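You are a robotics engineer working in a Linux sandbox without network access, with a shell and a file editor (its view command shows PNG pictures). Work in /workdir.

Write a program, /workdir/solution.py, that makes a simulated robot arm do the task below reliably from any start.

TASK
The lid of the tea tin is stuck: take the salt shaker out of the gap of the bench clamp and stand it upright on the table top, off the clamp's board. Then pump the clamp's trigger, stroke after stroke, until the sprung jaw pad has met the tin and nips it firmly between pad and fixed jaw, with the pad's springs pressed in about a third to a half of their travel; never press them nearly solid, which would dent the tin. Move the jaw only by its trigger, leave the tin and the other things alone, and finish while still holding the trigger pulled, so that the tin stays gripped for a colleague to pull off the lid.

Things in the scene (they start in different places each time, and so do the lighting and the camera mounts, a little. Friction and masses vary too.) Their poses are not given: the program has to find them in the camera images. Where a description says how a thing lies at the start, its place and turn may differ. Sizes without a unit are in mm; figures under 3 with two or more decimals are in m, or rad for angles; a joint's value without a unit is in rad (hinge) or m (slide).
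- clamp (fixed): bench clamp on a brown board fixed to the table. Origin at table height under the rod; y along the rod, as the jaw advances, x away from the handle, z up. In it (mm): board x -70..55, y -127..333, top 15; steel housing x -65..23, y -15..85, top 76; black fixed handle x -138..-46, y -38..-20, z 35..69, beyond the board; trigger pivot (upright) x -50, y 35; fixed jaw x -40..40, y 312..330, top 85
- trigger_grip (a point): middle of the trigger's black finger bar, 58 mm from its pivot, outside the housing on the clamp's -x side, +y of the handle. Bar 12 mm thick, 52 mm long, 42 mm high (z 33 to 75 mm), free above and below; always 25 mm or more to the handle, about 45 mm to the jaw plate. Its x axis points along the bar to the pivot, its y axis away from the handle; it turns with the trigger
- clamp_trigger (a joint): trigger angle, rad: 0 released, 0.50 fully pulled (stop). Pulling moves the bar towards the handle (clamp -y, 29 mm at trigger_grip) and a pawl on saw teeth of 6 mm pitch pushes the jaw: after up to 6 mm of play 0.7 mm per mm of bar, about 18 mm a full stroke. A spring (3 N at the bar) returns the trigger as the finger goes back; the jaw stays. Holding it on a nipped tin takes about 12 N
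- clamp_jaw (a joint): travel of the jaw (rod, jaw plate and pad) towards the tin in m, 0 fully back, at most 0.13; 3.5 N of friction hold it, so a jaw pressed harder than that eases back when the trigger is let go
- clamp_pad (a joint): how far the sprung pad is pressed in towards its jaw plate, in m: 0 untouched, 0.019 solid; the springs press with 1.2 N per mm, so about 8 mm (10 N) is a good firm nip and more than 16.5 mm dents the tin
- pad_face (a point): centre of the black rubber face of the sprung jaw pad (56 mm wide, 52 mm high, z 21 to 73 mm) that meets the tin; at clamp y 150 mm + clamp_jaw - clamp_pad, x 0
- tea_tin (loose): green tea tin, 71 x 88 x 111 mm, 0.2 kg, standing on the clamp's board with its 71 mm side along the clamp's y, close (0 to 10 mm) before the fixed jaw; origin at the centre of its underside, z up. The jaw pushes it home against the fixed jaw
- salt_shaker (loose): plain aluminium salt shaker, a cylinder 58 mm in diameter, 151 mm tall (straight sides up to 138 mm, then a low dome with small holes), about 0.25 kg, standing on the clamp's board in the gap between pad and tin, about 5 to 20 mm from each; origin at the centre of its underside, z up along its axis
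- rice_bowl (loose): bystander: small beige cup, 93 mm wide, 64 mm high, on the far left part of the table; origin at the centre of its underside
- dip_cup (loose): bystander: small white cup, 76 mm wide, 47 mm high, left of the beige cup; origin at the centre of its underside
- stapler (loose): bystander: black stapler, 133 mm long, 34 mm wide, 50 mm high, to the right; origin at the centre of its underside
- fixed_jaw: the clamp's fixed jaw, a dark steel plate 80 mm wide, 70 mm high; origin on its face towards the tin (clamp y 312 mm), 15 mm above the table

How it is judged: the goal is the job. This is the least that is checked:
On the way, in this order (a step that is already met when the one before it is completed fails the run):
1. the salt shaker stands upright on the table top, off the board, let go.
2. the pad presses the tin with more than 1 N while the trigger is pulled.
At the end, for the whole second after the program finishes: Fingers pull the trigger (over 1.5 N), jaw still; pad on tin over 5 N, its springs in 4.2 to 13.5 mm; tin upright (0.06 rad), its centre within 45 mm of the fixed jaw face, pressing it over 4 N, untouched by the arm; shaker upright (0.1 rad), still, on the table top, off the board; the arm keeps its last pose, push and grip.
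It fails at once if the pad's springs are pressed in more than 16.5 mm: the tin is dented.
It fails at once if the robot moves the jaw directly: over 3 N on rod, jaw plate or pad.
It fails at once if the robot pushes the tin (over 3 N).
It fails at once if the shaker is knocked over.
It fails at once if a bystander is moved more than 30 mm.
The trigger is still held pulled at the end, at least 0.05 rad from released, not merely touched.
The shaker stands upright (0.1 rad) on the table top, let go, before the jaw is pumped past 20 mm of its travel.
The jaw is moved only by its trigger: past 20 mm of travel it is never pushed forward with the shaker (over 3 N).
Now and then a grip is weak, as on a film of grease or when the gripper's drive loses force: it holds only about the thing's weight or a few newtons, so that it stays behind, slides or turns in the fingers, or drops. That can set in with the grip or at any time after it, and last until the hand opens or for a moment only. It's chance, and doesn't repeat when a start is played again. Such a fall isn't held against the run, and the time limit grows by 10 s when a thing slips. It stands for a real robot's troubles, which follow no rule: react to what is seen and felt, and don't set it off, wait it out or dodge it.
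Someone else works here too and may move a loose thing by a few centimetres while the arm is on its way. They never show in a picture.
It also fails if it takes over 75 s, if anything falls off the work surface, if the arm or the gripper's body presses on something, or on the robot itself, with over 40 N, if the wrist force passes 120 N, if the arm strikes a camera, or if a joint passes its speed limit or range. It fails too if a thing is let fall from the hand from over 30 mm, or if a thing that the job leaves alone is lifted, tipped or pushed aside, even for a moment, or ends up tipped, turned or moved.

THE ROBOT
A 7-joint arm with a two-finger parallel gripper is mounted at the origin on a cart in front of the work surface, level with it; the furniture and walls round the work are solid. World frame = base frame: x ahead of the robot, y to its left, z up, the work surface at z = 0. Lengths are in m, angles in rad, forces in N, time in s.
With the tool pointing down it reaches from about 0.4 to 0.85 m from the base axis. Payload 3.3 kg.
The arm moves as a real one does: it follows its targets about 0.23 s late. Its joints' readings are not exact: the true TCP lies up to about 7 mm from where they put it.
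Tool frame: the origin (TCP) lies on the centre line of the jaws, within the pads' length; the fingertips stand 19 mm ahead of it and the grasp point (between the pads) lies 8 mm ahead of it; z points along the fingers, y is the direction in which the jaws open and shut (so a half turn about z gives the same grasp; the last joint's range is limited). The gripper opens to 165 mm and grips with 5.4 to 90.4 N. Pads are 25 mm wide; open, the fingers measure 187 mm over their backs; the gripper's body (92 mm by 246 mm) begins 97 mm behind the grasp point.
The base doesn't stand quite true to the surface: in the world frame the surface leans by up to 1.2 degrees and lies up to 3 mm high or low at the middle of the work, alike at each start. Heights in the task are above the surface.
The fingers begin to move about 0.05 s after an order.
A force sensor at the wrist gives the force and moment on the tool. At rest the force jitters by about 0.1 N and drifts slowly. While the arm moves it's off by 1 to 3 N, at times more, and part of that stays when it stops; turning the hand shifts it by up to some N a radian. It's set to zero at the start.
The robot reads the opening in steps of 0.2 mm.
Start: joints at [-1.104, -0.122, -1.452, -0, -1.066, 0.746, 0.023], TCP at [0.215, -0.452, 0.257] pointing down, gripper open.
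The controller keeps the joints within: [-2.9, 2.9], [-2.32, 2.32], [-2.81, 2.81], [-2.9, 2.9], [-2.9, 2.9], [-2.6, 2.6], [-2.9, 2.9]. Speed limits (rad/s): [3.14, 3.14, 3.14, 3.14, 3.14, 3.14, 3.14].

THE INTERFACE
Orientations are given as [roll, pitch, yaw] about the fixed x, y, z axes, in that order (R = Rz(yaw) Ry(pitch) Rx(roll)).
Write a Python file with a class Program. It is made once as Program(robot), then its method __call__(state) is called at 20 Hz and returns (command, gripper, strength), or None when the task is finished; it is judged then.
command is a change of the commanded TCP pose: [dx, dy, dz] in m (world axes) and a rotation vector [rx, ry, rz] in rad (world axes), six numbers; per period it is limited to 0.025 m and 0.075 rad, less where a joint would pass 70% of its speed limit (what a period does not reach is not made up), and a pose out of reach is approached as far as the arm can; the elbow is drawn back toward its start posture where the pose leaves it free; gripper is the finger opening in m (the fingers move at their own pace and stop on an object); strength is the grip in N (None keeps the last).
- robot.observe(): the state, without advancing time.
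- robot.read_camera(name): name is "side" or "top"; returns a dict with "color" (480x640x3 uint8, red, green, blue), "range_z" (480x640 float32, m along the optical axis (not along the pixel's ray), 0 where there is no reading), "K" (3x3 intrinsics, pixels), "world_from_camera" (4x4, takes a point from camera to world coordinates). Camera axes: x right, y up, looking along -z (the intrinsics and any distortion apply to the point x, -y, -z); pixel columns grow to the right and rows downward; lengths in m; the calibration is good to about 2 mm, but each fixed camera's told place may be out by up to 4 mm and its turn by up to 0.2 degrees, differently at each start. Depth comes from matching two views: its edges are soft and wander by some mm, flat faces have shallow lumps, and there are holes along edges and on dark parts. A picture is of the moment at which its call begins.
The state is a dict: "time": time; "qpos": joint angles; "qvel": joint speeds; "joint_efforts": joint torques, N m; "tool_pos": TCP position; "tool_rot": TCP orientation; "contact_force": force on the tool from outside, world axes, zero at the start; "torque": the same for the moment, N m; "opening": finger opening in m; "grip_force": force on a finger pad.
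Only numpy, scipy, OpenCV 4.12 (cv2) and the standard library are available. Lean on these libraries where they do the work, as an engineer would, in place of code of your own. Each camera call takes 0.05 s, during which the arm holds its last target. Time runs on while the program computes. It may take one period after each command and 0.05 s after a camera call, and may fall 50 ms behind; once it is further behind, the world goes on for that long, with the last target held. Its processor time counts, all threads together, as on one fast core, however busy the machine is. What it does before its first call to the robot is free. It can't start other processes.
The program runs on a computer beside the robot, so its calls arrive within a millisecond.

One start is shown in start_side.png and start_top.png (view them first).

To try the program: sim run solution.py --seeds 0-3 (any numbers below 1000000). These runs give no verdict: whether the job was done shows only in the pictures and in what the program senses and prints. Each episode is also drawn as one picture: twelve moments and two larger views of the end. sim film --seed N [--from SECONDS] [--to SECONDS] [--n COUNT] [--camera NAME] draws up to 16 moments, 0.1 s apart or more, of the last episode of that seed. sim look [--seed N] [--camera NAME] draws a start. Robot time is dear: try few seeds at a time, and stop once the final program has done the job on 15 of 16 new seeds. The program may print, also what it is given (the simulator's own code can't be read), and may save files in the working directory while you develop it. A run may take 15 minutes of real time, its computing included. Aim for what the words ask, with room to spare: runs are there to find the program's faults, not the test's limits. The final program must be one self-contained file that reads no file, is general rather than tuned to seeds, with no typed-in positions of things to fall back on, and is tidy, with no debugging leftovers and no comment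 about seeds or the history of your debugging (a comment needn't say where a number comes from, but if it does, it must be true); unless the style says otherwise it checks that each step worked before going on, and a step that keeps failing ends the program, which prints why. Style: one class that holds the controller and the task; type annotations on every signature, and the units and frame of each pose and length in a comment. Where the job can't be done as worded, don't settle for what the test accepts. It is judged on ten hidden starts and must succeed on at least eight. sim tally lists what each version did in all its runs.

View /workdir/start_side.png

View /workdir/start_top.png

```bash
cd /workdir; ls -la; sim --help; sim run --help; sim look --help; sim film --help; nproc; python3 -c "import matplotlib; print(matplotlib.__version__)"
```

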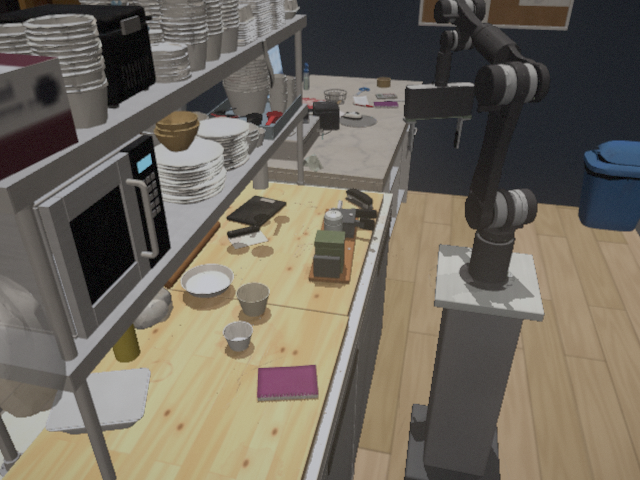

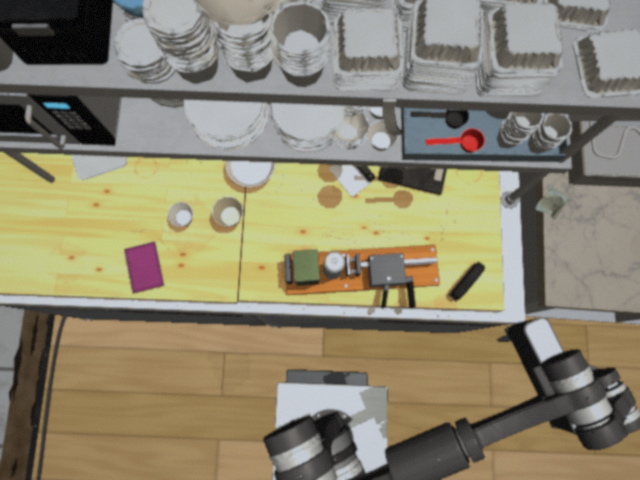

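```text
total 900
drwxr-xr-x  3 agent agent   4096 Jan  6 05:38 .
drwxr-xr-x 23 root  root    4096 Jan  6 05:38 ..
drwxr-xr-x  2 agent agent   4096 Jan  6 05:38 pics
-rw-r--r--  1 agent agent 469884 Jan  1  1970 start_side.png
-rw-r--r--  1 agent agent 435124 Jan  1  1970 start_top.png
usage: sim [-h] {run,look,film,tally} ...

positional arguments:
  {run,look,film,tally}

options:
  -h, --help            show this help message and exit
usage: sim run [-h] [--seeds SEEDS] [--film] program

positional arguments:
  program

options:
  -h, --help     show this help message and exit
  --seeds SEEDS
  --film
usage: sim look [-h] [--seed SEED] [--camera CAMERA]

options:
  -h, --help       show this help message and exit
  --seed SEED
  --camera CAMERA
usage: sim film [-h] [--seed SEED] [--from START] [--to STOP] [--n N]
                [--camera CAMERA]

options:
  -h, --help       show this help message and exit
  --seed SEED
  --from START
  --to STOP
  --n N
  --camera CAMERA
4
Traceback (most recent call last):
  File "<string>", line 1, in <module>
    import matplotlib; print(matplotlib.__version__)
    ^^^^^^^^^^^^^^^^^
ModuleNotFoundError: No module named 'matplotlib'
```

```bash
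cd /workdir; mkdir -p data; cat > grab.py <<'E'
import numpy as np, pickle, os, time
class Program:
    def __init__(s, robot):
        s.r=robot
    def __call__(s, st):
        d={n:[s.r.read_camera(n) for _ in range(3)] for n in ("top","side")}
        d['st']=st
        n=f"data/g_{time.time_ns()}.pkl"
        pickle.dump(d,open(n,'wb'))
        print(n, st)
        for c in ('top','side'): print({k:v for k,v in d[c][0].items() if k not in('color','range_z')})
        return None
E
sim run grab.py --seeds 0-5; ls data pics; sim tally
```

```text
seed 0: ran (1.6 s)
  peaks (forces smoothed over 0.04 s; joint_speed as a share of its limit): {'wrist_N': 0.02, 'joint_speed': 0.0}
  printed:
    data/g_1799214375193957518.pkl {'time': 0.0, 'qpos': array([-1.10198250e+00, -1.20118910e-01, -1.45203518e+00,  4.61441778e-05,
           -1.06712169e+00,  7.44446597e-01,  2.25989944e-02]), 'qvel': array([-0.00264661, -0.0010171 , -0.0020998 , -0.00070442,  0.0018961 ,
            0.00464824,  0.00030305]), 'joint_efforts': array([-5.49972675e-01, -2.23851766e+01,  3.08788881e+01, -1.79765106e+00,
            2.50722625e+00,  7.35399939e-02,  2.69292678e-02]), 'tool_pos': array([ 0.21551852, -0.45117494,  0.256235  ]), 'tool_rot': array([ 3.14159058e+00, -1.89243885e-03,  2.01702212e+00]), 'contact_force': array([0., 0., 0.]), 'torque': array([-0.00409371, -0.00264797, -0.0061576 ]), 'grip_force': 0.0, 'opening': 0.16516799999999998}
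    {'K': array([[520.56161053,   0.        , 318.64542201],
           [  0.        , 520.56161053, 244.78974933],
           [  0.        ,   0.        ,   1.        ]]), 'world_from_camera': array([[-0.00200462,  0.97547267, -0.22011144,  0.21949369],
           [-0.99991129, -0.00485374, -0.01240392,  0.04024047],
           [-0.01316805,  0.22006704,  0.97539587,  1.54640942],
           [ 0.        ,  0.        ,  0.        ,  1.        ]])}
    {'K': array([[530.47873259,   0.        , 313.18815225],
           [  0.        , 530.47873259, 243.15618254],
           [  0.        ,   0.        ,   1.        ]]), 'world_from_camera': array([[-0.97069595,  0.09773508, -0.21953867,  0.16743142],
           [-0.23841132, -0.50630611,  0.82874252,  1.41820405],
           [-0.03015655,  0.85679751,  0.51477044,  0.92591925],
           [ 0.        ,  0.        ,  0.        ,  1.        ]])}
seed 1: ran (1.6 s)
  peaks (forces smoothed over 0.04 s; joint_speed as a share of its limit): {'wrist_N': 0.02, 'joint_speed': 0.0}
  printed:
    data/g_1799214375255249629.pkl {'time': 0.0, 'qpos': array([-1.10197390e+00, -1.20111028e-01, -1.45204718e+00,  3.75827186e-05,
           -1.06711926e+00,  7.44469347e-01,  2.25819937e-02]), 'qvel': array([-2.26631550e-03, -5.12865544e-05,  2.86188010e-03,  1.54538856e-03,
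            2.22254692e-03,  2.67421508e-03,  1.04811965e-03]), 'joint_efforts': array([-5.46094237e-01, -2.23563174e+01,  3.08927619e+01, -1.76329733e+00,
            2.53293372e+00,  8.46239736e-02,  2.64774093e-02]), 'tool_pos': array([ 0.21551386, -0.45116503,  0.25622495]), 'tool_rot': array([-3.14158553e+00, -1.93243899e-03,  2.01704568e+00]), 'contact_force': array([0., 0., 0.]), 'torque': array([ 0.00607638, -0.01390247,  0.00411319]), 'grip_force': 0.0, 'opening': 0.16516799999999998}
    {'K': array([[520.56161053,   0.        , 318.64542201],
           [  0.        , 520.56161053, 244.78974933],
           [  0.        ,   0.        ,   1.        ]]), 'world_from_camera': array([[-0.0190083 ,  0.9797754 , -0.19919551,  0.22178429],
           [-0.99975353, -0.02091168, -0.00745566,  0.02883732],
           [-0.01147039,  0.1990047 ,  0.97993141,  1.54338134],
           [ 0.        ,  0.        ,  0.        ,  1.        ]])}
    {'K': array([[530.47873259,   0.        , 313.18815225],
           [  0.        , 530.47873259, 243.15618254],
           [  0.        ,   0.        ,   1.        ]]), 'world_from_camera': array([[-0.97374591,  0.099433  , -0.204773  ,  0.18463936],
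           [-0.22634707, -0.51857778,  0.82452659,  1.4230725 ],
           [-0.02420558,  0.84922916,  0.52746936,  0.94919288],
           [ 0.        ,  0.        ,  0.        ,  1.        ]])}
seed 2: ran (1.6 s)
  peaks (forces smoothed over 0.04 s; joint_speed as a share of its limit): {'wrist_N': 0.02, 'joint_speed': 0.0}
  printed:
    data/g_1799214375277145932.pkl {'time': 0.0, 'qpos': array([-1.10196233e+00, -1.20110733e-01, -1.45204165e+00,  4.53421013e-05,
           -1.06712862e+00,  7.44476247e-01,  2.25877258e-02]), 'qvel': array([ 0.00157518,  0.00098633,  0.00161251, -0.00260036,  0.00190151,
            0.00134725,  0.00024422]), 'joint_efforts': array([-5.50493307e-01, -2.23828069e+01,  3.08496294e+01, -1.79796585e+00,
            2.51513256e+00,  7.54986312e-02, -4.28659030e-03]), 'tool_pos': array([ 0.21552015, -0.45115665,  0.2562268 ]), 'tool_rot': array([ 3.14159250e+00, -1.94362704e-03,  2.01705337e+00]), 'contact_force': array([0., 0., 0.]), 'torque': array([ 0.00153031,  0.00798375, -0.00434825]), 'grip_force': 0.0, 'opening': 0.16516799999999998}
    {'K': array([[520.56161053,   0.        , 318.64542201],
           [  0.        , 520.56161053, 244.78974933],
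           [  0.        ,   0.        ,   1.        ]]), 'world_from_camera': array([[-0.02452486,  0.97627237, -0.21515293,  0.20593804],
           [-0.99945885, -0.0286636 , -0.01613682,  0.02189005],
           [-0.02192098,  0.21464075,  0.97644704,  1.56970319],
           [ 0.        ,  0.        ,  0.        ,  1.        ]])}
    {'K': array([[530.47873259,   0.        , 313.18815225],
           [  0.        , 530.47873259, 243.15618254],
           [  0.        ,   0.        ,   1.        ]]), 'world_from_camera': array([[-0.97020919,  0.0946853 , -0.2229996 ,  0.18923789],
           [-0.23927286, -0.51880225,  0.82072695,  1.41686336],
           [-0.03798192,  0.84963458,  0.52600234,  0.94389962],
           [ 0.        ,  0.        ,  0.        ,  1.        ]])}
seed 3: ran (1.6 s)
  peaks (forces smoothed over 0.04 s; joint_speed as a share of its limit): {'wrist_N': 0.02, 'joint_speed': 0.0}
  printed:
    data/g_1799214375052588767.pkl {'time': 0.0, 'qpos': array([-1.10197067e+00, -1.20112281e-01, -1.45205024e+00,  4.43646463e-05,
           -1.06710769e+00,  7.44464815e-01,  2.25904379e-02]), 'qvel': array([ 2.17686176e-04,  1.49959884e-03, -4.59221337e-04, -1.99484775e-03,
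            6.41553477e-04, -8.82174309e-04, -9.49184328e-05]), 'joint_efforts': array([ -0.52119363, -22.370483  ,  30.8646965 ,  -1.82432165,
             2.51438227,   0.09224927,   0.03250046]), 'tool_pos': array([ 0.21552078, -0.45116813,  0.25622483]), 'tool_rot': array([-3.14159243e+00, -1.91828882e-03,  2.01704208e+00]), 'contact_force': array([0., 0., 0.]), 'torque': array([-0.00404409, -0.00562202, -0.00859705]), 'grip_force': 0.0, 'opening': 0.16516799999999998}
    {'K': array([[520.56161053,   0.        , 318.64542201],
           [  0.        , 520.56161053, 244.78974933],
           [  0.        ,   0.        ,   1.        ]]), 'world_from_camera': array([[-0.0121766 ,  0.97866717, -0.20509097,  0.22148388],
           [-0.99972624, -0.01601355, -0.01705912,  0.02140469],
           [-0.01997944,  0.2048271 ,  0.97859424,  1.56524839],
           [ 0.        ,  0.        ,  0.        ,  1.        ]])}
    {'K': array([[530.47873259,   0.        , 313.18815225],
           [  0.        , 530.47873259, 243.15618254],
           [  0.        ,   0.        ,   1.        ]]), 'world_from_camera': array([[-0.96202519,  0.1499701 , -0.22807126,  0.16689704],
           [-0.27287358, -0.50728135,  0.81743846,  1.41356844],
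           [ 0.00689503,  0.84863101,  0.52894032,  0.93989104],
           [ 0.        ,  0.        ,  0.        ,  1.        ]])}
seed 4: ran (1.6 s)
  peaks (forces smoothed over 0.04 s; joint_speed as a share of its limit): {'wrist_N': 0.02, 'joint_speed': 0.0}
  printed:
    data/g_1799214383233924009.pkl {'time': 0.0, 'qpos': array([-1.10197188e+00, -1.20110666e-01, -1.45204408e+00,  5.12613300e-05,
           -1.06711747e+00,  7.44464229e-01,  2.25717731e-02]), 'qvel': array([-7.97894260e-04, -1.09490864e-03, -1.13992801e-03, -9.10746497e-05,
            1.63897448e-03,  1.79239865e-04, -1.01661309e-04]), 'joint_efforts': array([-5.40136659e-01, -2.24061628e+01,  3.08541504e+01, -1.79267339e+00,
            2.50125383e+00,  1.13491266e-01, -1.12777436e-02]), 'tool_pos': array([ 0.21552216, -0.45116511,  0.25622634]), 'tool_rot': array([ 3.14158625e+00, -1.92308786e-03,  2.01706119e+00]), 'contact_force': array([0., 0., 0.]), 'torque': array([ 0.0159683 , -0.0114691 ,  0.01714813]), 'grip_force': 0.0, 'opening': 0.16516799999999998}
    {'K': array([[520.56161053,   0.        , 318.64542201],
           [  0.        , 520.56161053, 244.78974933],
           [  0.        ,   0.        ,   1.        ]]), 'world_from_camera': array([[-0.06597212,  0.97298984, -0.22122039,  0.22359903],
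           [-0.99760118, -0.06897444, -0.00586549,  0.0273706 ],
           [-0.02096562,  0.22030276,  0.9752062 ,  1.54085671],
           [ 0.        ,  0.        ,  0.        ,  1.        ]])}
    {'K': array([[530.47873259,   0.        , 313.18815225],
           [  0.        , 530.47873259, 243.15618254],
           [  0.        ,   0.        ,   1.        ]]), 'world_from_camera': array([[-0.9638543 ,  0.14226882, -0.22526533,  0.17374276],
           [-0.26637335, -0.49715404,  0.82576213,  1.42502512],
           [ 0.00548864,  0.85591907,  0.51708068,  0.94957704],
           [ 0.        ,  0.        ,  0.        ,  1.        ]])}
seed 5: ran (1.6 s)
  peaks (forces smoothed over 0.04 s; joint_speed as a share of its limit): {'wrist_N': 0.02, 'joint_speed': 0.0}
  printed:
    data/g_1799214383204683215.pkl {'time': 0.0, 'qpos': array([-1.10197002e+00, -1.20119786e-01, -1.45204631e+00,  3.12481143e-05,
           -1.06711583e+00,  7.44453421e-01,  2.25691680e-02]), 'qvel': array([-0.00132155, -0.00224532,  0.00084483, -0.00074496,  0.00178788,
           -0.00257981, -0.00160947]), 'joint_efforts': array([ -0.52809953, -22.41317226,  30.88060036,  -1.8376054 ,
             2.49604611,   0.06833148,   0.0387063 ]), 'tool_pos': array([ 0.2155163 , -0.45117208,  0.25623023]), 'tool_rot': array([-3.14158006e+00, -1.90332916e-03,  2.01706088e+00]), 'contact_force': array([0., 0., 0.]), 'torque': array([-0.0013495 ,  0.0036122 ,  0.00579039]), 'grip_force': 0.0, 'opening': 0.16516799999999998}
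    {'K': array([[520.56161053,   0.        , 318.64542201],
           [  0.        , 520.56161053, 244.78974933],
           [  0.        ,   0.        ,   1.        ]]), 'world_from_camera': array([[-0.03302931,  0.97367144, -0.22555043,  0.19698687],
           [-0.9992865 , -0.03630802, -0.01040274,  0.02749876],
           [-0.01831814,  0.2250459 ,  0.97417595,  1.56991817],
           [ 0.        ,  0.        ,  0.        ,  1.        ]])}
    {'K': array([[530.47873259,   0.        , 313.18815225],
           [  0.        , 530.47873259, 243.15618254],
           [  0.        ,   0.        ,   1.        ]]), 'world_from_camera': array([[-0.97418412,  0.08929438, -0.20734468,  0.19690519],
           [-0.22296074, -0.52461339,  0.82162601,  1.41329246],
           [-0.03540921,  0.84664473,  0.53097917,  0.93398931],
           [ 0.        ,  0.        ,  0.        ,  1.        ]])}
6 run
data:
g_1799214375052588767.pkl
g_1799214375193957518.pkl
g_1799214375255249629.pkl
g_1799214375277145932.pkl
g_1799214383204683215.pkl
g_1799214383233924009.pkl

pics:
version 1, grab.py: 6 runs, on seeds 0-5; peak wrist force 0 N, highest fall 0 mm, largest shift of a thing to be left alone 0 mm
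The program as it stands hasn't run.
```

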